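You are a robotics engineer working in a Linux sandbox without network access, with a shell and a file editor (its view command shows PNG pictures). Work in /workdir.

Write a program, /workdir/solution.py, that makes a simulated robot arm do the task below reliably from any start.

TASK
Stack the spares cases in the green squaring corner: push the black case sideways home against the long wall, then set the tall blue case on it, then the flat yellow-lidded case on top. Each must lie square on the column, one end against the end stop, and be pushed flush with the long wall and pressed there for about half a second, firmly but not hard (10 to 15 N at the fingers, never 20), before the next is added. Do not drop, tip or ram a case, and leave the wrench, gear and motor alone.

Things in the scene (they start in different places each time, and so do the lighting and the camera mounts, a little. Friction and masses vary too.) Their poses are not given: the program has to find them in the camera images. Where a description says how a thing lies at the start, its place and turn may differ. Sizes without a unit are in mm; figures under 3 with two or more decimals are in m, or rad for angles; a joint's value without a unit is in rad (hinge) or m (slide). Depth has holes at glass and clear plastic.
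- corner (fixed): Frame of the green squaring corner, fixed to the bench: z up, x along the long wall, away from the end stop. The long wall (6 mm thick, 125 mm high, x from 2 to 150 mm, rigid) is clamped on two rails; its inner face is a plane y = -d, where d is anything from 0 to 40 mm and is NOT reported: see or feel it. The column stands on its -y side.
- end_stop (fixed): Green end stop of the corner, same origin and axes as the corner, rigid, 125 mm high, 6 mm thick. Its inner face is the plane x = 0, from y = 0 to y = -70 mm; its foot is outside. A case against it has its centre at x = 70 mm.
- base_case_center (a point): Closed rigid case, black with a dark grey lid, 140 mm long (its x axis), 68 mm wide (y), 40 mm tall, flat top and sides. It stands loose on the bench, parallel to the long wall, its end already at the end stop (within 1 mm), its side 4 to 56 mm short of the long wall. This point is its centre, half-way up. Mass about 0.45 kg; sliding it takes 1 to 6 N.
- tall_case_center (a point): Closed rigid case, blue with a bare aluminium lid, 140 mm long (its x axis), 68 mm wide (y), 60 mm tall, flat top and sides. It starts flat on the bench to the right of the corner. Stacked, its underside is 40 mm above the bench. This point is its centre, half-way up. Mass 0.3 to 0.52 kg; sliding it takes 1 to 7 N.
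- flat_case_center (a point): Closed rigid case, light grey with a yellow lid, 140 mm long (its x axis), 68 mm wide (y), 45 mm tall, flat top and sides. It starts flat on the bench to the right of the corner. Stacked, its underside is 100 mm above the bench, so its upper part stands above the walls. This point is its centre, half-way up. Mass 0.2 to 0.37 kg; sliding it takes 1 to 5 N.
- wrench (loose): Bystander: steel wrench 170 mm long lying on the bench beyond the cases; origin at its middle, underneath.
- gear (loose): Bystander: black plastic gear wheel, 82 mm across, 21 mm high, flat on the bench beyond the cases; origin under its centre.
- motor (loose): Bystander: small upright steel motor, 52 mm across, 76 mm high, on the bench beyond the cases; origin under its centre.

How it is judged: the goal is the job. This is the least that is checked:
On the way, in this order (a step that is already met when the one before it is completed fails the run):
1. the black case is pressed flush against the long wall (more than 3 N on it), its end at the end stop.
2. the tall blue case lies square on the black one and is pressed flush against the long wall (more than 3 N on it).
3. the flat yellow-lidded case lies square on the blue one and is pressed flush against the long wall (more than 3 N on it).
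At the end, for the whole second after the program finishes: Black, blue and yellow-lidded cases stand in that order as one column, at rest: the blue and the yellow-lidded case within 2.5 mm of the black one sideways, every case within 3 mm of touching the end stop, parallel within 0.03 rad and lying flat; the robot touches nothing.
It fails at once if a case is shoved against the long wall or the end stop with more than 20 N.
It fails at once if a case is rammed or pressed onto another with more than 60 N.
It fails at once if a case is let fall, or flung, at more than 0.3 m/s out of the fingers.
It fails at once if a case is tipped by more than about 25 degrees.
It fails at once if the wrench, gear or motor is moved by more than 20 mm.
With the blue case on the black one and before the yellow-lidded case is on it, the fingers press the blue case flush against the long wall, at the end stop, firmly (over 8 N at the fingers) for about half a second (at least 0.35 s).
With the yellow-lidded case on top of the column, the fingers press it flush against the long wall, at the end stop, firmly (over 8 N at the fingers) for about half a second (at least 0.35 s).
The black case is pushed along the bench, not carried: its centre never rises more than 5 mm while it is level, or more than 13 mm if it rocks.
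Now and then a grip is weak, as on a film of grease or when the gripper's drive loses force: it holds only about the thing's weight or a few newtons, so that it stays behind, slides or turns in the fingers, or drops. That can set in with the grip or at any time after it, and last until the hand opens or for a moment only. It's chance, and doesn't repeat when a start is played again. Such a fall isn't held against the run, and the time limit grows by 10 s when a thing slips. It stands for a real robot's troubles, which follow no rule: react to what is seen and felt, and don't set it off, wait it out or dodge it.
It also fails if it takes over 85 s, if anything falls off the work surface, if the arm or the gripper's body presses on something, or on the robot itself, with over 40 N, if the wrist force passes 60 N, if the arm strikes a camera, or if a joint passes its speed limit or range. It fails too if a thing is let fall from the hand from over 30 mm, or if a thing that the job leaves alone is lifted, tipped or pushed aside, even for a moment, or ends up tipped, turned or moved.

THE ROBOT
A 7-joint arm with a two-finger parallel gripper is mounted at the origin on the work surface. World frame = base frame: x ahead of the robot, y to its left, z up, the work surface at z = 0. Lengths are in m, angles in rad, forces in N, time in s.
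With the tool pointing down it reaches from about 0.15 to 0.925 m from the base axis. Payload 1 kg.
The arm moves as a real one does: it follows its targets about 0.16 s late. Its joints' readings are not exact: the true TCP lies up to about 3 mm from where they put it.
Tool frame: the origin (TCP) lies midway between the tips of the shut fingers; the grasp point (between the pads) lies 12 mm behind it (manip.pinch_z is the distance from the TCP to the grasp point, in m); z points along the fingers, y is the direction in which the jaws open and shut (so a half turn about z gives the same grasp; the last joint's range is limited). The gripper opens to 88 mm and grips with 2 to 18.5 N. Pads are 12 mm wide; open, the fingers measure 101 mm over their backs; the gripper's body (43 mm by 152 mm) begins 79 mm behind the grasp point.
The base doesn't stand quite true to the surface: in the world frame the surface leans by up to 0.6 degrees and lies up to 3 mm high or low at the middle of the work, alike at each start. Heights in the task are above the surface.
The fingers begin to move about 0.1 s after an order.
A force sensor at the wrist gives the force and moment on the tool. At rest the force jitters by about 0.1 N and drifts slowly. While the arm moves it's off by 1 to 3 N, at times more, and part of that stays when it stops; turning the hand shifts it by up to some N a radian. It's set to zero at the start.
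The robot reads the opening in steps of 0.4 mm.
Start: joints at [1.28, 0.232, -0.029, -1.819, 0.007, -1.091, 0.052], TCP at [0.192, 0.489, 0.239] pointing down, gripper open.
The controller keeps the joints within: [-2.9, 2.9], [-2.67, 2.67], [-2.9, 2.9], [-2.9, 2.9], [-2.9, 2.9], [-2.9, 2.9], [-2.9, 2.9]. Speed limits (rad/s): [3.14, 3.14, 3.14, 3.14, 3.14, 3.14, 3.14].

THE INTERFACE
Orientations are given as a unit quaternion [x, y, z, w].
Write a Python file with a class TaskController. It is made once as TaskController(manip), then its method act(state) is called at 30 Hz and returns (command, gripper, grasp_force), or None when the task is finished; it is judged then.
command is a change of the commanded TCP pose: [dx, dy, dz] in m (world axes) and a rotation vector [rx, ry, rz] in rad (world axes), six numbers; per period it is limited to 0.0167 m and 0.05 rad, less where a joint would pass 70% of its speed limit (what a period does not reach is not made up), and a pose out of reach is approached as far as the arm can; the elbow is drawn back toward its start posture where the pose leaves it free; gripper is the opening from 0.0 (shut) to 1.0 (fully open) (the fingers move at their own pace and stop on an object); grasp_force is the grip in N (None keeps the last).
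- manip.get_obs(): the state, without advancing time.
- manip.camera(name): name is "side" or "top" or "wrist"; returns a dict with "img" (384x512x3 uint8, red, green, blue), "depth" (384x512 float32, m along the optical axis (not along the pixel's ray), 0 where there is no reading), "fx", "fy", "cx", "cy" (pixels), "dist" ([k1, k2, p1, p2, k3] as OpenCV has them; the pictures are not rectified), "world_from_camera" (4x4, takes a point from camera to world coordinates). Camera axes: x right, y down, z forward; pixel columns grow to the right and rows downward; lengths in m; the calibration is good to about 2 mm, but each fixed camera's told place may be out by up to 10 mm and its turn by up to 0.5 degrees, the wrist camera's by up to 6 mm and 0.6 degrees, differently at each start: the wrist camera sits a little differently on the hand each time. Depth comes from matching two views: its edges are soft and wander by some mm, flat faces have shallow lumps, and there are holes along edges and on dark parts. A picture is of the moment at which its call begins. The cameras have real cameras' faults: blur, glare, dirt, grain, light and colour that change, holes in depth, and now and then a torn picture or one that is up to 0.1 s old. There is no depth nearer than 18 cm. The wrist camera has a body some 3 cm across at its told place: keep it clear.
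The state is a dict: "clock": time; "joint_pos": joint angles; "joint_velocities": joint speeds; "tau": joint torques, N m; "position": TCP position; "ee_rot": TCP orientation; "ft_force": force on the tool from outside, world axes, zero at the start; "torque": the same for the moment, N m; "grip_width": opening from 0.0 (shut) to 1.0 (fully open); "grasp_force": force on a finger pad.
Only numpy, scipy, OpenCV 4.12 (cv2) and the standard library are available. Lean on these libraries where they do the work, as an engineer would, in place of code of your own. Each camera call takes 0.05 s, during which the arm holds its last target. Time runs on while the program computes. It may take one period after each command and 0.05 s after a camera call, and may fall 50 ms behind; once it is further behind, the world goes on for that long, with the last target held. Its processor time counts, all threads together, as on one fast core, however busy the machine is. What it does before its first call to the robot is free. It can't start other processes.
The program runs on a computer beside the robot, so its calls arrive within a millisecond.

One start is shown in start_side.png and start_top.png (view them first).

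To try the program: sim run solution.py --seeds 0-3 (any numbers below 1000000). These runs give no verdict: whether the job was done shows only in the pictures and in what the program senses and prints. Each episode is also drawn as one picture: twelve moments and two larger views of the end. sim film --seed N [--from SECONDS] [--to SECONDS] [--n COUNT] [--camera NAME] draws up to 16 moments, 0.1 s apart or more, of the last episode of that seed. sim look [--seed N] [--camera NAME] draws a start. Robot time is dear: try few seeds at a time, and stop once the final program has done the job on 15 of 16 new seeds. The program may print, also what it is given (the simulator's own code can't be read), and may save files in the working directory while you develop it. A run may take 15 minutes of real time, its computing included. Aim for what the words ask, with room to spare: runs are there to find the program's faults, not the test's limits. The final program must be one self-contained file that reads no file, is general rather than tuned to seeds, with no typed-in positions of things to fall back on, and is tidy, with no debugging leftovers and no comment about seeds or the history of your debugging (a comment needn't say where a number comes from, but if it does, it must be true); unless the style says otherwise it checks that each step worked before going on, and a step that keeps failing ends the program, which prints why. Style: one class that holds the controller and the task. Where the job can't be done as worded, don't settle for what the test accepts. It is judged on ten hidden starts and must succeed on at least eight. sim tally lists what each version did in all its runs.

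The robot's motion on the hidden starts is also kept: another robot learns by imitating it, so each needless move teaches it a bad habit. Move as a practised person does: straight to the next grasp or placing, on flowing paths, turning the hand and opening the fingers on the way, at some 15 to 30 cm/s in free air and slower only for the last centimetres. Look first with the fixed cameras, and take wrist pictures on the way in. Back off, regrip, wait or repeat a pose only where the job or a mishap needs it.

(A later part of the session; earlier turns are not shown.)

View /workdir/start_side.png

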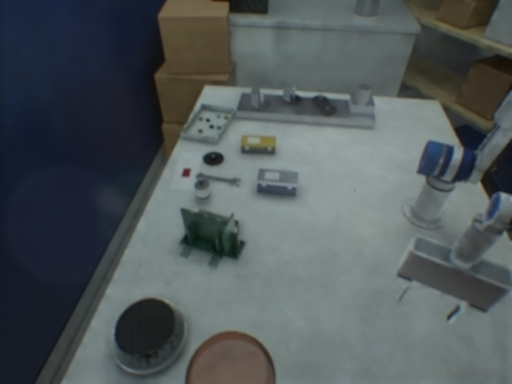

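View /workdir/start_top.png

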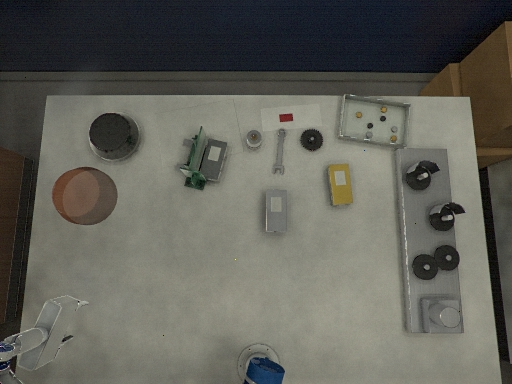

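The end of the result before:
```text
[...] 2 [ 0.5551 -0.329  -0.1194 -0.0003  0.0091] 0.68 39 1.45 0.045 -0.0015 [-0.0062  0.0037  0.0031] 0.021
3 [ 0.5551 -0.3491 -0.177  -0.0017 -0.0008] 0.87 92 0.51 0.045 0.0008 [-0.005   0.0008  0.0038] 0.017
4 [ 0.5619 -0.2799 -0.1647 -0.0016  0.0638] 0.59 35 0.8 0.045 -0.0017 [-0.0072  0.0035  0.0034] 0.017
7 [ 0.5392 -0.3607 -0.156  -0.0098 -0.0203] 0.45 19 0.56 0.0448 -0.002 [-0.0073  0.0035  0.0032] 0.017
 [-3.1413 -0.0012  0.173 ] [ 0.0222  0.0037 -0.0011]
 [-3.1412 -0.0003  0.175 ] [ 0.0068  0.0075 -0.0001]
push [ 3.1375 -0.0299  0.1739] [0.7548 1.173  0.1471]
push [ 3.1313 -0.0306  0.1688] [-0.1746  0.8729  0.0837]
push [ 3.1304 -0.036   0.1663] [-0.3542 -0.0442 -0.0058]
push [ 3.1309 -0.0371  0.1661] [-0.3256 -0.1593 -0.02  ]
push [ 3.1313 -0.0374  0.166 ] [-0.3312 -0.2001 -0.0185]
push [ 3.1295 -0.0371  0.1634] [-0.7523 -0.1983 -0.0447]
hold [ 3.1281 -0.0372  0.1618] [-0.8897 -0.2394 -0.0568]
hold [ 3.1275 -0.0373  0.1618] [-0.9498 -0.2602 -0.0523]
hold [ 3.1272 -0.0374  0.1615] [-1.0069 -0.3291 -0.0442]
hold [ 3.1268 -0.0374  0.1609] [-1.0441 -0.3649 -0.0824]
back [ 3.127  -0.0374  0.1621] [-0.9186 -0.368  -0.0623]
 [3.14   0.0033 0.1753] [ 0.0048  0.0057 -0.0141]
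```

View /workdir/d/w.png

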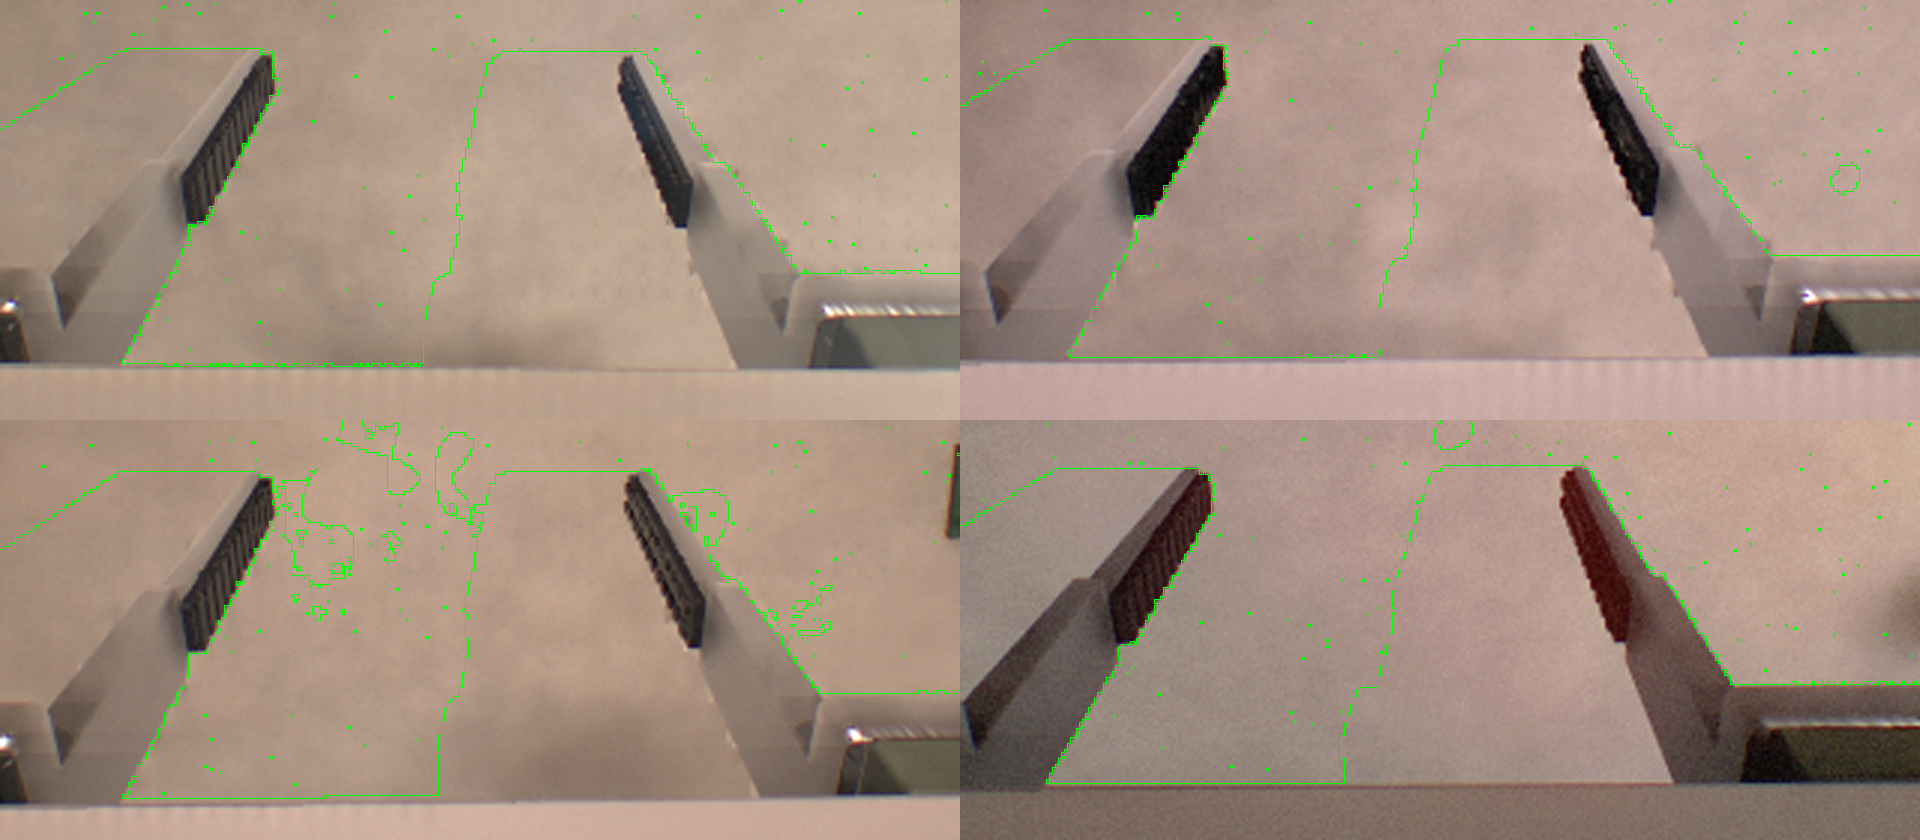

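```bash
cd /workdir; cat > solution.py <<'E'
"""Stack three spares cases in the squaring corner, pressing each against the long wall.

The fixed cameras find the cases, the wrist camera refines each pose on the way in, and
every contact is made by feel. Steps are generators that yield one command per period and
raise RuntimeError when they did not work.

A planar pose is [x, y, yaw]. A hand pose is [x, y, z, yaw, lean], where lean tips the hand
away from the long wall. The column frame has the corner's axes and its origin on the bench,
under the centre of a case that is home.
"""
from collections import deque
from types import SimpleNamespace

import cv2
import numpy as np
from scipy.optimize import least_squares
from scipy.spatial.transform import Rotation

DT = 1 / 30
ATTEMPTS = 4

HALF = np.array([0.070, 0.034])  # half length and half width of a case
HEIGHT = {"black": 0.040, "blue": 0.060, "yellow": 0.045}
STACKED = {"black": 0.0, "blue": 0.040, "yellow": 0.100}  # undersides in the column
MOTOR_HEIGHT = 0.076  # the tallest loose thing that a case is carried over

OPEN = 0.088
RELEASED = 0.076  # opening that frees a case and keeps the finger off the wall
FINGER = 0.006  # from the TCP to the outside of the shut fingertips
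GRIP_FORCE = 18.5
GRIP_DEPTH = 0.028  # fingertips below the lid
PUSH_HEIGHT = 0.017  # fingertips above the underside, too low to tip the case
PUSH_LEAN = 0.21  # keeps the gripper's body off the wall
STANDOFF = 0.010
WALL_GAP = 0.016  # room for the finger between a held case and the wall
CLEARANCE = 0.025
LOOK_HEIGHT = 0.11  # TCP above a lid for wrist pictures

FAST, MEDIUM, SLOW = 0.27, 0.15, 0.04
TURN_RATE = 1.0
BLEND = 10  # periods over which corners and changes of speed are smoothed

PRESS_FORCE = 12.5
PRESS_TIME = 0.5
BUMP_FORCE = 12.0


class TaskController:
    def __init__(self, manip):
        cv2.setNumThreads(1)
        self.manip = manip
        self.state = manip.get_obs()
        self.forces = deque([self.state["ft_force"]], maxlen=4)
        self.zero = np.zeros(3)
        self.sent = self.state["position"], Rotation.from_quat(self.state["ee_rot"])
        self.trail = deque([self.hand()] * BLEND, maxlen=BLEND)
        self.route = deque()
        self.opening = OPEN
        self.holding = False
        self.mount_error = np.zeros(3)  # of the wrist camera, in its own axes
        self.cases = {}  # name -> pose, level of its underside, bench height under it
        self.column = None  # pose of the column frame, bench height under it
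        self.flush_y = -HALF[1] - FINGER  # TCP in the column frame when a case is flush
        self.task = self.run()

    def act(self, state):
        self.state = state
        self.forces.append(state["ft_force"])
        return next(self.task, None)

    # ------------------------------------------------------------------ the task

    def run(self):
        try:
            self.calibrate_wrist_camera()
            self.survey()
            yield from self.persist(self.find_corner, "black")
            yield from self.persist(self.square, "black", "blue")
            for name, following in (("blue", "yellow"), ("yellow", None)):
                yield from self.persist(self.stack, name)
                yield from self.persist(self.square, name, following)
            yield from self.finish_route()
        except RuntimeError as error:
            print(f"Stopped: {error}")
        else:
            print("Done: all three cases are stacked, pressed and checked.")

    def persist(self, step, name, *args):
        """Do a step on a case; after a mishap, get clear, find the case and try again."""
        for attempt in range(ATTEMPTS):
            try:
                if attempt:
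                    yield from self.find_again(name)
                yield from step(name, *args)
                return
            except RuntimeError as error:
                print(f"{self.state['clock']:.1f} s, {name} case: {error}")
                yield from self.get_clear(name)
        raise RuntimeError(f"step '{step.__name__}' keeps failing for the {name} case")

    def find_corner(self, name):
        """Come in beside the bottom case and fix the column frame from it and the wall."""
        case = self.cases[name]
        beside = -HALF[1] - FINGER - STANDOFF
        above = self.at(case, -0.015, beside, HEIGHT[name] + LOOK_HEIGHT + 0.02, PUSH_LEAN)
        lower = self.at(case, 0, beside, MOTOR_HEIGHT + CLEARANCE, PUSH_LEAN)
        view = yield from self.look_on_way_in(name, above, lower)
        case = self.cases[name]
        upright = (view.height > 0.055) & (view.height < 0.115)
        x, y = self.local(case.pose, view.xy[upright]).T
        wall = (abs(x - 0.005) < 0.06) & (y > HALF[1] - 0.005) & (y < HALF[1] + 0.07)
        if wall.sum() < 100:
            raise RuntimeError("the long wall is not to be seen beside it")
        wall &= abs(y - np.median(y[wall])) < 0.004
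        slope, offset = np.polyfit(x[wall], y[wall], 1)
        centre = self.at(case, 0, offset - HALF[1], 0)[:2]
        self.column = SimpleNamespace(pose=np.r_[centre, case.pose[2] + slope], bench=case.bench)

    def stack(self, name):
        """Bring a case onto the column, unless a mishap has left it lying there."""
        case = self.cases[name]
        if case.level != STACKED[name] or abs(case.pose[2] - self.column.pose[2]) > 0.4:
            yield from self.pick(name)
            yield from self.carry(name)
            yield from self.set_down(name)

    def pick(self, name):
        case = self.cases[name]
        lid = case.level + HEIGHT[name]
        self.opening = OPEN
        yield from self.look_on_way_in(name, self.above(name), self.at(case, 0, 0, lid + 0.06))
        case = self.cases[name]
        self.tare()
        self.head((self.at(case, 0, 0, lid + 0.02), MEDIUM),
                  (self.at(case, 0, 0, lid - GRIP_DEPTH), 0.1))
        yield from self.finish_route()
        self.opening = 0.0
        gripped = yield from self.wait(1.0, lambda: self.state["grasp_force"] > 0.8 * GRIP_FORCE)
        if not gripped or abs(self.width() - 2 * HALF[1]) > 0.005:
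            raise RuntimeError("the fingers have no firm grip on it")
        self.holding = True

    def carry(self, name):
        """Lift the case over the loose things and bring it in sideways past the end stop."""
        case, level = self.cases[name], STACKED[name]
        hang = HEIGHT[name] - GRIP_DEPTH
        cruise = max(level, MOTOR_HEIGHT) + CLEARANCE + hang
        y = self.flush_y + FINGER + HALF[1] - WALL_GAP
        self.head((self.at(case, 0, 0, cruise), 0.2),
                  (self.at(self.column, STANDOFF, y - 0.085, cruise), FAST),
                  (self.at(self.column, STANDOFF, y, level + hang + CLEARANCE), MEDIUM),
                  (self.at(self.column, 0.006, y, level + hang + 0.003), 0.06))
        yield from self.finish_route()

    def set_down(self, name):
        """Lower the held case until it touches, slide it to the end stop and let go."""
        self.tare()
        yield from self.feel([0, 0, -4], [0, 0, 4], lambda: -self.applied()[2] > 2.5,
                             0.015, "the column")
        yield from self.feel([-7, 0, -2], [2.5, 0, 1], lambda: -self.applied()[0] > 5,
                             0.022, "the end stop")
        self.halt()
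        yield from self.release()
        self.cases[name] = SimpleNamespace(pose=np.r_[self.hand()[:2], self.column.pose[2]],
                                           level=STACKED[name], bench=self.column.bench)
        lid = STACKED[name] + HEIGHT[name]
        self.tare()
        self.head((self.at(self.cases[name], 0, 0, lid + 0.02), MEDIUM))
        yield from self.wait(1.0, lambda: not self.route)

    def square(self, name, following):
        """Press a case against the long wall, and check it while leaving for the next one."""
        x, y = self.local(self.column.pose, self.cases[name].pose[:2])
        if x > 0.0015 and y > -0.003:
            yield from self.push_to_end_stop(name)
        yield from self.press(name)
        lid = STACKED[name] + HEIGHT[name]
        y = self.flush_y - STANDOFF
        self.head((self.at(self.column, 0, y, STACKED[name] + PUSH_HEIGHT, PUSH_LEAN), 0.08))
        yield from self.wait(1.0, lambda: self.applied()[1] < 6, guarded=False)
        self.route.append((self.at(self.column, 0, y - 0.01, lid + 0.09, PUSH_LEAN), 0.2))
        if following:
            self.route.append((self.above(following), FAST))
        yield from self.wait(2.0, lambda: self.hand()[2] > self.column.bench + lid + 0.05)
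        for _ in range(4):
            if self.is_home(self.measure(self.view("wrist"), name, self.column.pose, STACKED[name])):
                return
            yield from self.wait(0.1)
        yield from self.find_again(name)
        if not self.is_home(self.cases[name]):
            raise RuntimeError("it does not lie square in the corner")

    def is_home(self, case):
        if case is None:
            return False
        x, y = self.local(self.column.pose, case.pose[:2])
        turn = case.pose[2] - self.column.pose[2]
        return -0.003 < x < 0.0018 and abs(y) < 0.0025 and abs(turn) < 0.025

    def press(self, name):
        """Slide a case to the long wall with the shut fingertips and press it there."""
        case = self.cases[name]
        if case.level != STACKED[name]:
            raise RuntimeError("it is not on the column")
        x, y = self.local(self.column.pose, case.pose[:2])
        z = case.level + PUSH_HEIGHT
        yield from self.lower_fingertips(name, x, y - HALF[1] - FINGER - STANDOFF, z)
        self.head((self.at(self.column, x - 0.001, self.flush_y + 0.006, z, PUSH_LEAN), SLOW))
        yield from self.wait(4.0, lambda: not self.route or self.applied()[1] > 9, guarded=False)
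        force, gain = [-1.5, PRESS_FORCE, -1], [0.8, 2.2, 0.6]
        yield from self.feel(force, gain, lambda: self.applied()[1] > 10.5, 0.025,
                             "the long wall", PRESS_TIME)
        reached = self.local(self.column.pose, self.hand()[:2])[1]
        if abs(reached - self.flush_y) > (0.003 if case.level else 0.007):
            raise RuntimeError(f"it stopped {1000 * (self.flush_y - reached):.0f} mm from flush")
        if not case.level:
            self.flush_y = reached
        case.pose = self.column.pose

    def push_to_end_stop(self, name):
        """Push on the far end of a case that lies at the wall but short of the end stop."""
        case = self.cases[name]
        x = self.local(self.column.pose, case.pose[:2])[0] + HALF[0] + FINGER + STANDOFF
        y, z = -0.008, case.level + 0.030
        yield from self.lower_fingertips(name, x, y, z)
        yield from self.feel([-11, 0, 0], [2, 0, 0.6], lambda: -self.applied()[0] > 9,
                             x - HALF[0] + 0.015, "the end stop")
        case.pose = self.column.pose
        self.head((self.at(self.column, x, y, z, PUSH_LEAN), SLOW),
                  (self.at(self.column, x, y, case.level + HEIGHT[name] + 0.03, PUSH_LEAN), MEDIUM))
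        yield from self.wait(3.0, lambda: not self.route, guarded=False)

    def lower_fingertips(self, name, x, y, z):
        """Cross a case's lid, shutting the fingers, and go down at a place in the column frame."""
        lid = STACKED[name] + HEIGHT[name]
        self.head((self.at(self.column, x, y, lid + 0.02, PUSH_LEAN), MEDIUM))
        yield from self.wait(1.0, lambda: self.hand()[2] > self.column.bench + lid - 0.004)
        self.opening = 0.0
        if not (yield from self.wait(1.5, lambda: self.width() < 0.055)):
            raise RuntimeError("the fingers do not shut")
        self.route.append((self.at(self.column, x, y, z, PUSH_LEAN), 0.1))
        yield from self.finish_route()
        yield from self.wait(0.1)
        self.tare()

    def release(self):
        self.holding = False
        self.opening = max(self.opening, RELEASED)
        yield from self.wait(1.0, lambda: self.width() > RELEASED - 0.003, guarded=False)

    def get_clear(self, name):
        """After a mishap: stop, let go of what is between the fingers, and rise."""
        self.halt()
        if self.width() > 0.02:
            yield from self.release()
        pose = self.hand()
        pose[2] = max(pose[2], STACKED[name] + HEIGHT[name] + LOOK_HEIGHT)
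        self.head((pose, MEDIUM))
        yield from self.finish_route(guarded=False)
        self.tare()

    # ------------------------------------------------------------------ motion and feel

    def head(self, *legs):
        """Replace the route by new legs, each a hand pose and the speed to go there at."""
        self.route = deque(legs)

    def step(self, guarded=True):
        """One period: a lead point runs along the route; its moving average is commanded."""
        if self.holding and self.width() < 2 * HALF[1] - 0.006:
            raise RuntimeError("it slipped out of the fingers")
        if guarded and np.linalg.norm(self.forces[-1] - self.zero) > BUMP_FORCE:
            raise RuntimeError("the hand met something on its way")
        lead, time_left = self.trail[-1], DT
        while self.route and time_left > 0:
            goal, speed = self.route[0]
            gap = goal - lead
            needed = max(np.linalg.norm(gap[:3]) / speed, np.linalg.norm(gap[3:]) / TURN_RATE)
            if needed > time_left:
                lead = lead + gap * time_left / needed
            else:
                lead = self.route.popleft()[0]
            time_left -= needed
        self.trail.append(lead)
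        pose = np.mean(self.trail, axis=0)
        position, rotation = self.sent
        shift = pose[:3] - position
        turn = (Rotation.from_euler("xz", [np.pi + pose[4], pose[3]]) * rotation.inv()).as_rotvec()
        shift /= max(1, np.linalg.norm(shift) / 0.016)
        turn /= max(1, np.linalg.norm(turn) / 0.045)
        self.sent = position + shift, Rotation.from_rotvec(turn) * rotation
        return np.r_[shift, turn], self.opening / OPEN, GRIP_FORCE

    def wait(self, seconds, done=lambda: False, guarded=True):
        """Follow the route until done() or for so many seconds; returns done()."""
        for _ in range(round(seconds / DT)):
            if done():
                break
            yield self.step(guarded)
        return done()

    def finish_route(self, guarded=True):
        yield from self.wait(
            10.0, lambda: not self.route and np.allclose(self.trail[0], self.trail[-1]), guarded)

    def hold(self, pose):
        """Drop the route and command a pose without smoothing."""
        self.route.clear()
        self.trail.extend([pose] * BLEND)

    def halt(self):
        """Command the place where the hand is, which also unloads any contact."""
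        self.hold(np.r_[self.state["position"], np.mean(self.trail, axis=0)[3:]])

    def feel(self, force, gain, felt, reach, what, seconds=2 * DT):
        """Seek a force (column axes, gains in mm/s per N) until felt() has lasted so long."""
        start = pose = np.mean(self.trail, axis=0)
        axes = Rotation.from_euler("z", self.column.pose[2])
        periods = 0
        for _ in range(round(5.0 / DT)):
            speed = np.clip(np.multiply(gain, force - self.applied()), -20, 20) / 1000
            pose = pose + np.r_[axes.apply(speed) * DT, 0, 0]
            if np.linalg.norm(pose - start) > reach:
                break
            self.hold(pose)
            yield self.step(guarded=False)
            periods = periods + 1 if felt() else 0
            if periods >= round(seconds / DT):
                return
        raise RuntimeError(f"{what} was not felt")

    def tare(self):
        self.zero = np.mean(self.forces, axis=0)

    def applied(self):
        """Force that the hand applies, in column axes."""
        return Rotation.from_euler("z", -self.column.pose[2]).apply(self.zero - self.forces[-1])

    def width(self):
        return self.state["grip_width"] * OPEN

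    def hand(self):
        roll, _, yaw = Rotation.from_quat(self.state["ee_rot"]).as_euler("xyz")
        return np.r_[self.state["position"], yaw, roll % (2 * np.pi) - np.pi]

    def above(self, name):
        """Hand pose from which the way down to a case begins."""
        case = self.cases[name]
        return self.at(case, 0, 0, case.level + HEIGHT[name] + LOOK_HEIGHT)

    @staticmethod
    def at(frame, x, y, z, lean=0.0):
        """Hand pose at a place in the frame of a case or the column, z above the bench."""
        x0, y0, yaw = frame.pose
        c, s = np.cos(yaw), np.sin(yaw)
        return np.array([x0 + c * x - s * y, y0 + s * x + c * y, frame.bench + z, yaw, lean])

    @staticmethod
    def local(pose, points):
        """World xy points in the frame of a planar pose."""
        c, s = np.cos(pose[2]), np.sin(pose[2])
        return (points - pose[:2]) @ np.array([[c, -s], [s, c]])

    # ------------------------------------------------------------------ sight

    def calibrate_wrist_camera(self):
        """Find how the camera sits from the hole that an open fingertip leaves in its depth."""
        shot = self.manip.camera("wrist")
        tip = self.sent[0] + self.sent[1].apply([0.004, -self.width() / 2, 0])
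        tip = (np.linalg.inv(shot["world_from_camera"]) @ np.r_[tip, 1])[:3]
        focal = np.array([shot["fx"], shot["fy"]])
        expected = focal * tip[:2] / tip[2] + [shot["cx"], shot["cy"]]
        left, top = expected.astype(int) - 14
        valid = shot["depth"] > 0
        row = top + np.argmin(valid[top:, left - 16:left].any(axis=1))
        col = left + np.argmax(valid[row + 3:row + 12, left:].any(axis=0))
        error = (expected + 0.5 - [col, row]) / focal * tip[2]
        self.mount_error[:2] = np.where(abs(error) < 0.008, error, 0)

    def survey(self):
        """Find the three cases with the fixed cameras."""
        middle, size, cell = np.array([0.55, 0.0, 0.0]), (190, 360), 0.004
        for _ in range(ATTEMPTS):
            views = [self.view("top"), self.view("side")]
            green, yellow = [], 0
            for view in views:
                img = cv2.blur(view.img, (3, 3)).astype(np.float32)
                r, g, b = cv2.split(img / np.median(img[abs(view.height) < 0.005][::20], axis=0))
                tall = (view.height > 0.07) & (view.height < 0.135) & view.in_reach
                green.extend(view.xy[tall & (g > 1.2 * r) & (g > 1.05 * b)])
                mask = (np.minimum(r, g) > 1.4 * b).astype(np.float32)
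                mask = self.plan(view, mask, middle, HEIGHT["yellow"], size, cell)
                yellow = yellow + cv2.blur(np.nan_to_num(mask), (15, 15)) / len(views)
            if len(green) < 30:
                continue
            corner = np.median(green, axis=0)
            at_corner = np.linalg.norm(self.grid(middle, size, cell) - corner, axis=2) < 0.13
            allowed = {"black": at_corner & (yellow < 0.2), "blue": ~at_corner & (yellow < 0.2),
                       "yellow": yellow > 0.2}
            found = {name: self.match(views, middle, HEIGHT[name], size, cell, 90, allowed[name])
                     for name in HEIGHT}
            if any(pose is None for pose in found.values()):
                continue
            heading = found["black"][2]
            if self.local(found["black"], corner)[1] < 0:
                heading -= np.copysign(np.pi, heading)
            for name, pose in found.items():
                pose[2] += np.pi * round((heading - pose[2]) / np.pi)
                self.cases[name] = SimpleNamespace(pose=pose, level=0.0, bench=0.0)
            return
        raise RuntimeError("the fixed cameras do not show the corner and all three cases")

    def look_on_way_in(self, name, above, lower):
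        """Refine a case's pose while coming down, from two wrist pictures that agree."""
        self.head((above, FAST), (lower, 0.1))
        yield from self.wait(6.0, lambda: np.linalg.norm((self.hand() - above)[:2]) < 0.02)
        case, previous = self.cases[name], None
        for _ in range(10):
            view = self.view("wrist")
            seen = self.measure(view, name, case.pose, case.level)
            if seen and previous and np.all(abs(seen.pose - previous.pose) < [0.0015, 0.0015, 0.02]):
                self.cases[name] = seen
                return view
            previous = seen or previous
            yield from self.wait(0.1)
        raise RuntimeError("the wrist camera does not show it clearly")

    def find_again(self, name):
        """Look for a case around the place where it was last known, on the column or the bench."""
        case = self.cases[name]
        self.head((self.at(case, -0.02, -0.02, STACKED[name] + HEIGHT[name] + LOOK_HEIGHT), FAST))
        yield from self.finish_route()
        around = np.r_[case.pose[:2], (self.column or case).pose[2]]
        for cameras in (["wrist"], ["wrist"], ["wrist", "top", "side"]):
            yield from self.wait(0.2)
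            views = [self.view(camera) for camera in cameras]
            for level in (STACKED[name], 0.0):
                pose = self.match(views, around, level + HEIGHT[name], (121, 121), 0.003, 90)
                if pose is not None:
                    rough = SimpleNamespace(pose=pose, level=level, bench=case.bench)
                    self.cases[name] = self.measure(views[0], name, pose, level) or rough
                    return
        raise RuntimeError("it is not to be seen lying flat on the bench or the column")

    def view(self, camera):
        """A rectified picture, with each pixel's height above the bench and the place under it."""
        shot = self.manip.camera(camera)
        img, depth, transform = shot["img"], shot["depth"], shot["world_from_camera"]
        rows, cols = depth.shape
        lens = np.array([[shot["fx"], 0, shot["cx"]], [0, shot["fy"], shot["cy"]], [0, 0, 1]])
        if np.any(shot["dist"]):
            maps = cv2.initUndistortRectifyMap(lens, shot["dist"], None, lens, (cols, rows), cv2.CV_32F)
            img = cv2.remap(img, *maps, cv2.INTER_LINEAR)
            depth = cv2.remap(depth, *maps, cv2.INTER_NEAREST)
        rays, eye = transform[:3, :3] @ np.linalg.inv(lens), transform[:3, 3]
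        if camera == "wrist":
            eye = eye + transform[:3, :3] @ self.mount_error
        depth = np.where(depth > 0, depth, np.nan)
        v, u = np.ogrid[:rows, :cols]
        x, y, z = ((ray[0] * u + ray[1] * v + ray[2]) * depth + e for ray, e in zip(rays, eye))
        in_reach = (x > 0.15) & (x * x + y * y < 0.925 ** 2)
        low = np.flatnonzero(in_reach & (abs(z) < 0.03))[::20]
        terms, heights = np.c_[x.flat[low], y.flat[low], np.ones(len(low))], z.flat[low]
        plane = np.array([0, 0, np.median(heights) if len(low) else 0])
        for tolerance in (0.012, 0.007, 0.004):
            bench = abs(terms @ plane - heights) < tolerance
            plane = np.linalg.lstsq(terms[bench], heights[bench], rcond=None)[0]
        height = (z - plane[0] * x - plane[1] * y - plane[2]).astype(np.float32)
        return SimpleNamespace(img=img, height=height, in_reach=in_reach, plane=plane, eye=eye,
                               xy=np.dstack([x + plane[0] * height, y + plane[1] * height]),
                               project=np.linalg.inv(rays))

    def measure(self, view, name, guess, level):
        """Fit a case's outline to the edges of its lid near a guessed pose; None if unclear."""
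        lid = level + HEIGHT[name]
        pose = self.match([view], guess, lid, (81, 61), 0.003, 12)
        if pose is None:
            return None
        beside_drop = cv2.dilate((view.height < lid - 0.005).astype(np.uint8), None) > 0
        points = view.xy[(abs(view.height - lid) < 0.005) & beside_drop]

        def outside(trial):
            return np.max(abs(self.local(trial, points)) - HALF, axis=1)

        points = points[abs(outside(pose)) < 0.008]
        if len(points) < 40:
            return None
        fit = least_squares(outside, pose, loss="cauchy", f_scale=0.001, x_scale=[1, 1, 20], max_nfev=20)
        on_edge = abs(abs(self.local(fit.x, points)) - HALF) < 0.0015
        if np.any(on_edge.sum(axis=0) < [12, 25]):
            return None
        return SimpleNamespace(pose=fit.x, level=level, bench=view.plane @ np.r_[fit.x[:2], 1])

    def match(self, views, around, lid, size, cell, degrees, allowed=True):
        """Pose of the best lid-shaped patch at a height, or None. Later views fill in holes."""
        evidence = np.zeros(size[::-1], np.float32)  # +1 surface, -1 air, 0 unknown
        for view in views:
            above = self.plan(view, view.height, around, lid, size, cell) - lid
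            seen = (abs(above) < 0.009).astype(np.float32) - (above < -0.009)
            evidence = np.where(evidence == 0, seen, evidence)
        places = self.grid(around, size, cell)
        span = 2 * int(0.09 / cell) + 1
        best, pose = 0.4, None
        for turn in np.radians(np.arange(-degrees, degrees + 1, 4)):
            outside = np.max(abs(self.grid([0, 0, -turn], (span, span), cell)) - HALF, axis=2)
            top = np.clip(0.5 - outside / cell, 0, 1)
            rim = np.clip(0.5 - (outside - 0.012) / cell, 0, 1) - top
            kernel = 0.6 * top / top.sum() - 0.4 * rim / rim.sum()
            scores = cv2.filter2D(evidence, -1, kernel, borderType=cv2.BORDER_CONSTANT) * allowed
            _, score, _, (col, row) = cv2.minMaxLoc(scores)
            if score > best:
                best, pose = score, np.r_[places[row, col], around[2] + turn]
        return pose

    def plan(self, view, image, around, height, size, cell):
        """Resample an image onto a level grid at a height above the bench."""
        cells = self.world_from_cell(around, size, cell)
        rays = np.vstack([cells[:2], view.plane @ cells + [0, 0, height]])
        rays[:, 2] -= view.eye
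        return cv2.warpPerspective(image, view.project @ rays, size, borderValue=np.nan,
                                   flags=cv2.INTER_NEAREST | cv2.WARP_INVERSE_MAP)

    def grid(self, around, size, cell):
        """World xy of each cell of a grid."""
        indices = np.dstack(np.meshgrid(np.arange(size[0]), np.arange(size[1]))).astype(float)
        return cv2.transform(indices, self.world_from_cell(around, size, cell)[:2])

    @staticmethod
    def world_from_cell(around, size, cell):
        """Homogeneous map from (column, row) to world xy, for a grid centred on a planar pose."""
        c, s = cell * np.cos(around[2]), cell * np.sin(around[2])
        matrix = np.array([[c, -s, 0], [s, c, 0], [0, 0, 1]])
        matrix[:2, 2] = around[:2] - matrix[:2, :2] @ (np.array(size) - 1) / 2
        return matrix
E
cat > wrap.py <<'E'

import pickle,time,sys
np.set_printoptions(precision=1,suppress=True,linewidth=170)
_T=TaskController
class Rec:
    def __init__(s,m):s.m=m;s.shots=[]
    def get_obs(s):return s.m.get_obs()
    def camera(s,n):
        c=s.m.camera(n);s.shots.append((n,s.t,c));return c
class TaskController(_T):
    def __init__(s,m):
        super().__init__(Rec(m));s.log=[];s.last=''
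    def act(s,st):
        s.manip.t=st['clock']
        r=super().act(st);g=s.task;names=[]
        while g is not None:names.append(g.gi_code.co_name);g=g.gi_yieldfrom
        tag='/'.join(n for n in names[2:] if n not in('wait','finish_route'))
        col=s.column
        loc=lambda p:np.r_[s.local(col.pose,p[:2]),p[2]-col.bench]*1e3 if col else p*1e3
        s.log.append((tag,st,loc(st['position']),loc(s.sent[0]),s.applied() if col else -st['ft_force']))
        if r is None:
            f='/workdir/d/r_%d_%d.pkl'%tuple(col.pose[:2]*200 if col else (0,0))
            print(f,'mount',s.mount_error*1e3,'flush %.1f'%(s.flush_y*1e3))
            import itertools
            for t,G in itertools.groupby(s.log,lambda l:l[0].split('/')[0]):
                G=list(G);F=np.array([l[4] for l in G])
                if t=='square':print('  press: peak',F[F[:,1].argmax()],'|F|max %.1f'%np.linalg.norm(F,axis=1).max(),'t>10 %.2f'%((F[:,1]>10).sum()/30),'at',G[F[:,1].argmax()][2])
                if t=='stack':
                    D=[l for l in G if 'set_down/feel' in l[0]]
                    if D:print('  set: max',abs(np.array([l[4] for l in D])).max(0),'end',D[-1][2],D[-1][4])
            pickle.dump((s.log,s.manip.shots),open(f,'wb'))
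        return r
    def measure(s,v,n,g,l):
        r=super().measure(v,n,g,l)
        if VERB or r is None or (s.column and g is s.column.pose):print('  %.1f'%s.state['clock'],n,l,None if r is None else (np.r_[s.local(g,r.pose[:2]),r.pose[2]-g[2],r.bench]*1e3))
        return r
E
cat > go.sh <<'E'
(cat solution.py; echo "VERB=${V:-0}"; cat wrap.py ${X:-}) > dev.py; sim run dev.py --seeds "$@"
E
cat > lg.py <<'E'
import pickle,sys,numpy as np
np.set_printoptions(precision=1,suppress=True,linewidth=170,floatmode='fixed')
log,_=pickle.load(open('d/r_%s.pkl'%sys.argv[1],'rb'));a,b,k=map(float,sys.argv[2:5])
for t,st,p,c,F in log[::int(k)]:
    if a<=st['clock']<=b:print('%.2f'%st['clock'],t[-16:],p,c-p,F,'w%.1f g%.1f'%(st['grip_width']*88,st['grasp_force']),*([st['torque']*100] if len(sys.argv)>5 else []))
E
V=1 bash go.sh 0-1 --film
```

```text
seed 0: ran (32.73 s, 0.37 s of it while the program computed)
  peaks (forces smoothed over 0.04 s; joint_speed as a share of its limit): {'wrist_N': 15.13, 'joint_speed': 0.25}
  printed:
      2.6 black 0.0 [-6.3 -2.8 -9.8  0.8]
      2.8 black 0.0 [-5.7 -2.8 -7.5  0.9]
      7.1 black 0.0 [ 1.2 -0.9 -6.   1. ]
      8.9 blue 0.0 [ -5.7  -2.5 -36.    1.6]
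      9.1 blue 0.0 [ -5.9  -3.5 -34.1   1.7]
      19.9 blue 0.04 [-0.2 -0.1 -9.   1. ]
      21.1 yellow 0.0 [-3.8 -0.3 48.3  0.5]
      21.2 yellow 0.0 [-4.  -0.2 52.4  0.6]
      31.2 yellow 0.1 [-0.1  0.4 -5.3  0.9]
    Done: all three cases are stacked, pressed and checked.
    /workdir/d/r_111_39.pkl mount [-2.1 -1.2  0. ] flush -41.8
      press: peak [ 2.8 11.9 -7.4] |F|max 15.6 t>10 0.73 at [ -0.3 -41.8  17.4]
      set: max [ 6.1  1.4 10.3] end [  0.4 -17.4  72.2] [-6.1 -1.4 -0.1]
      press: peak [-0.6 11.7 -2.3] |F|max 11.9 t>10 0.80 at [ -2.2 -41.6  57.1]
      set: max [ 5.4  0.9 10.5] end [  0.4 -17.3 117.2] [-5.4 -0.9 -1.9]
      press: peak [-0.5 11.8 -2.5] |F|max 12.1 t>10 0.77 at [ -2.6 -41.2 117.2]
seed 1: ran (34.14 s, 0.38 s of it while the program computed)
  peaks (forces smoothed over 0.04 s; joint_speed as a share of its limit): {'wrist_N': 11.86, 'joint_speed': 0.23}
  printed:
      3.1 black 0.0 [  4.7 -17.4 -24.5  -1.3]
      3.2 black 0.0 [  4.6 -17.8 -29.   -1.2]
      8.2 black 0.0 [-0.4 -0.4  2.3 -0.9]
      8.9 blue 0.0 [  7.5  -9.2 -75.4  -0.7]
      9.0 blue 0.0 [  7.7  -9.3 -81.7  -0.6]
      19.3 blue 0.04 [-0.4 -0.1  6.5 -1.1]
      21.2 yellow 0.0 [  4.  -17.1   6.6   0.6]
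      21.3 yellow 0.0 [  4.1 -17.2  -3.6   0.7]
      32.6 yellow 0.1 [-0.2  0.2  4.  -1.1]
    Done: all three cases are stacked, pressed and checked.
    /workdir/d/r_133_31.pkl mount [ 3.9 -0.5  0. ] flush -40.6
      press: peak [-0.9 11.7 -0.2] |F|max 11.7 t>10 0.87 at [ -0.6 -40.6  17.4]
      set: max [ 6.5  0.6 11.4] end [ -1.  -16.5  72.6] [-6.5  0.1 -2.1]
      press: peak [-1.1 11.7 -0.6] |F|max 11.8 t>10 0.83 at [ -4.5 -40.6  57.3]
      set: max [ 6.5  0.6 10.5] end [  0.2 -16.5 117.6] [-6.5  0.1 -2.8]
      press: peak [-1.2 11.7 -0.7] |F|max 11.8 t>10 0.87 at [ -3.3 -40.4 117.3]
seed 0 drawn, picture: /workdir/pics/film_8_0.png
seed 1 drawn, picture: /workdir/pics/film_8_1.png
2 run
```

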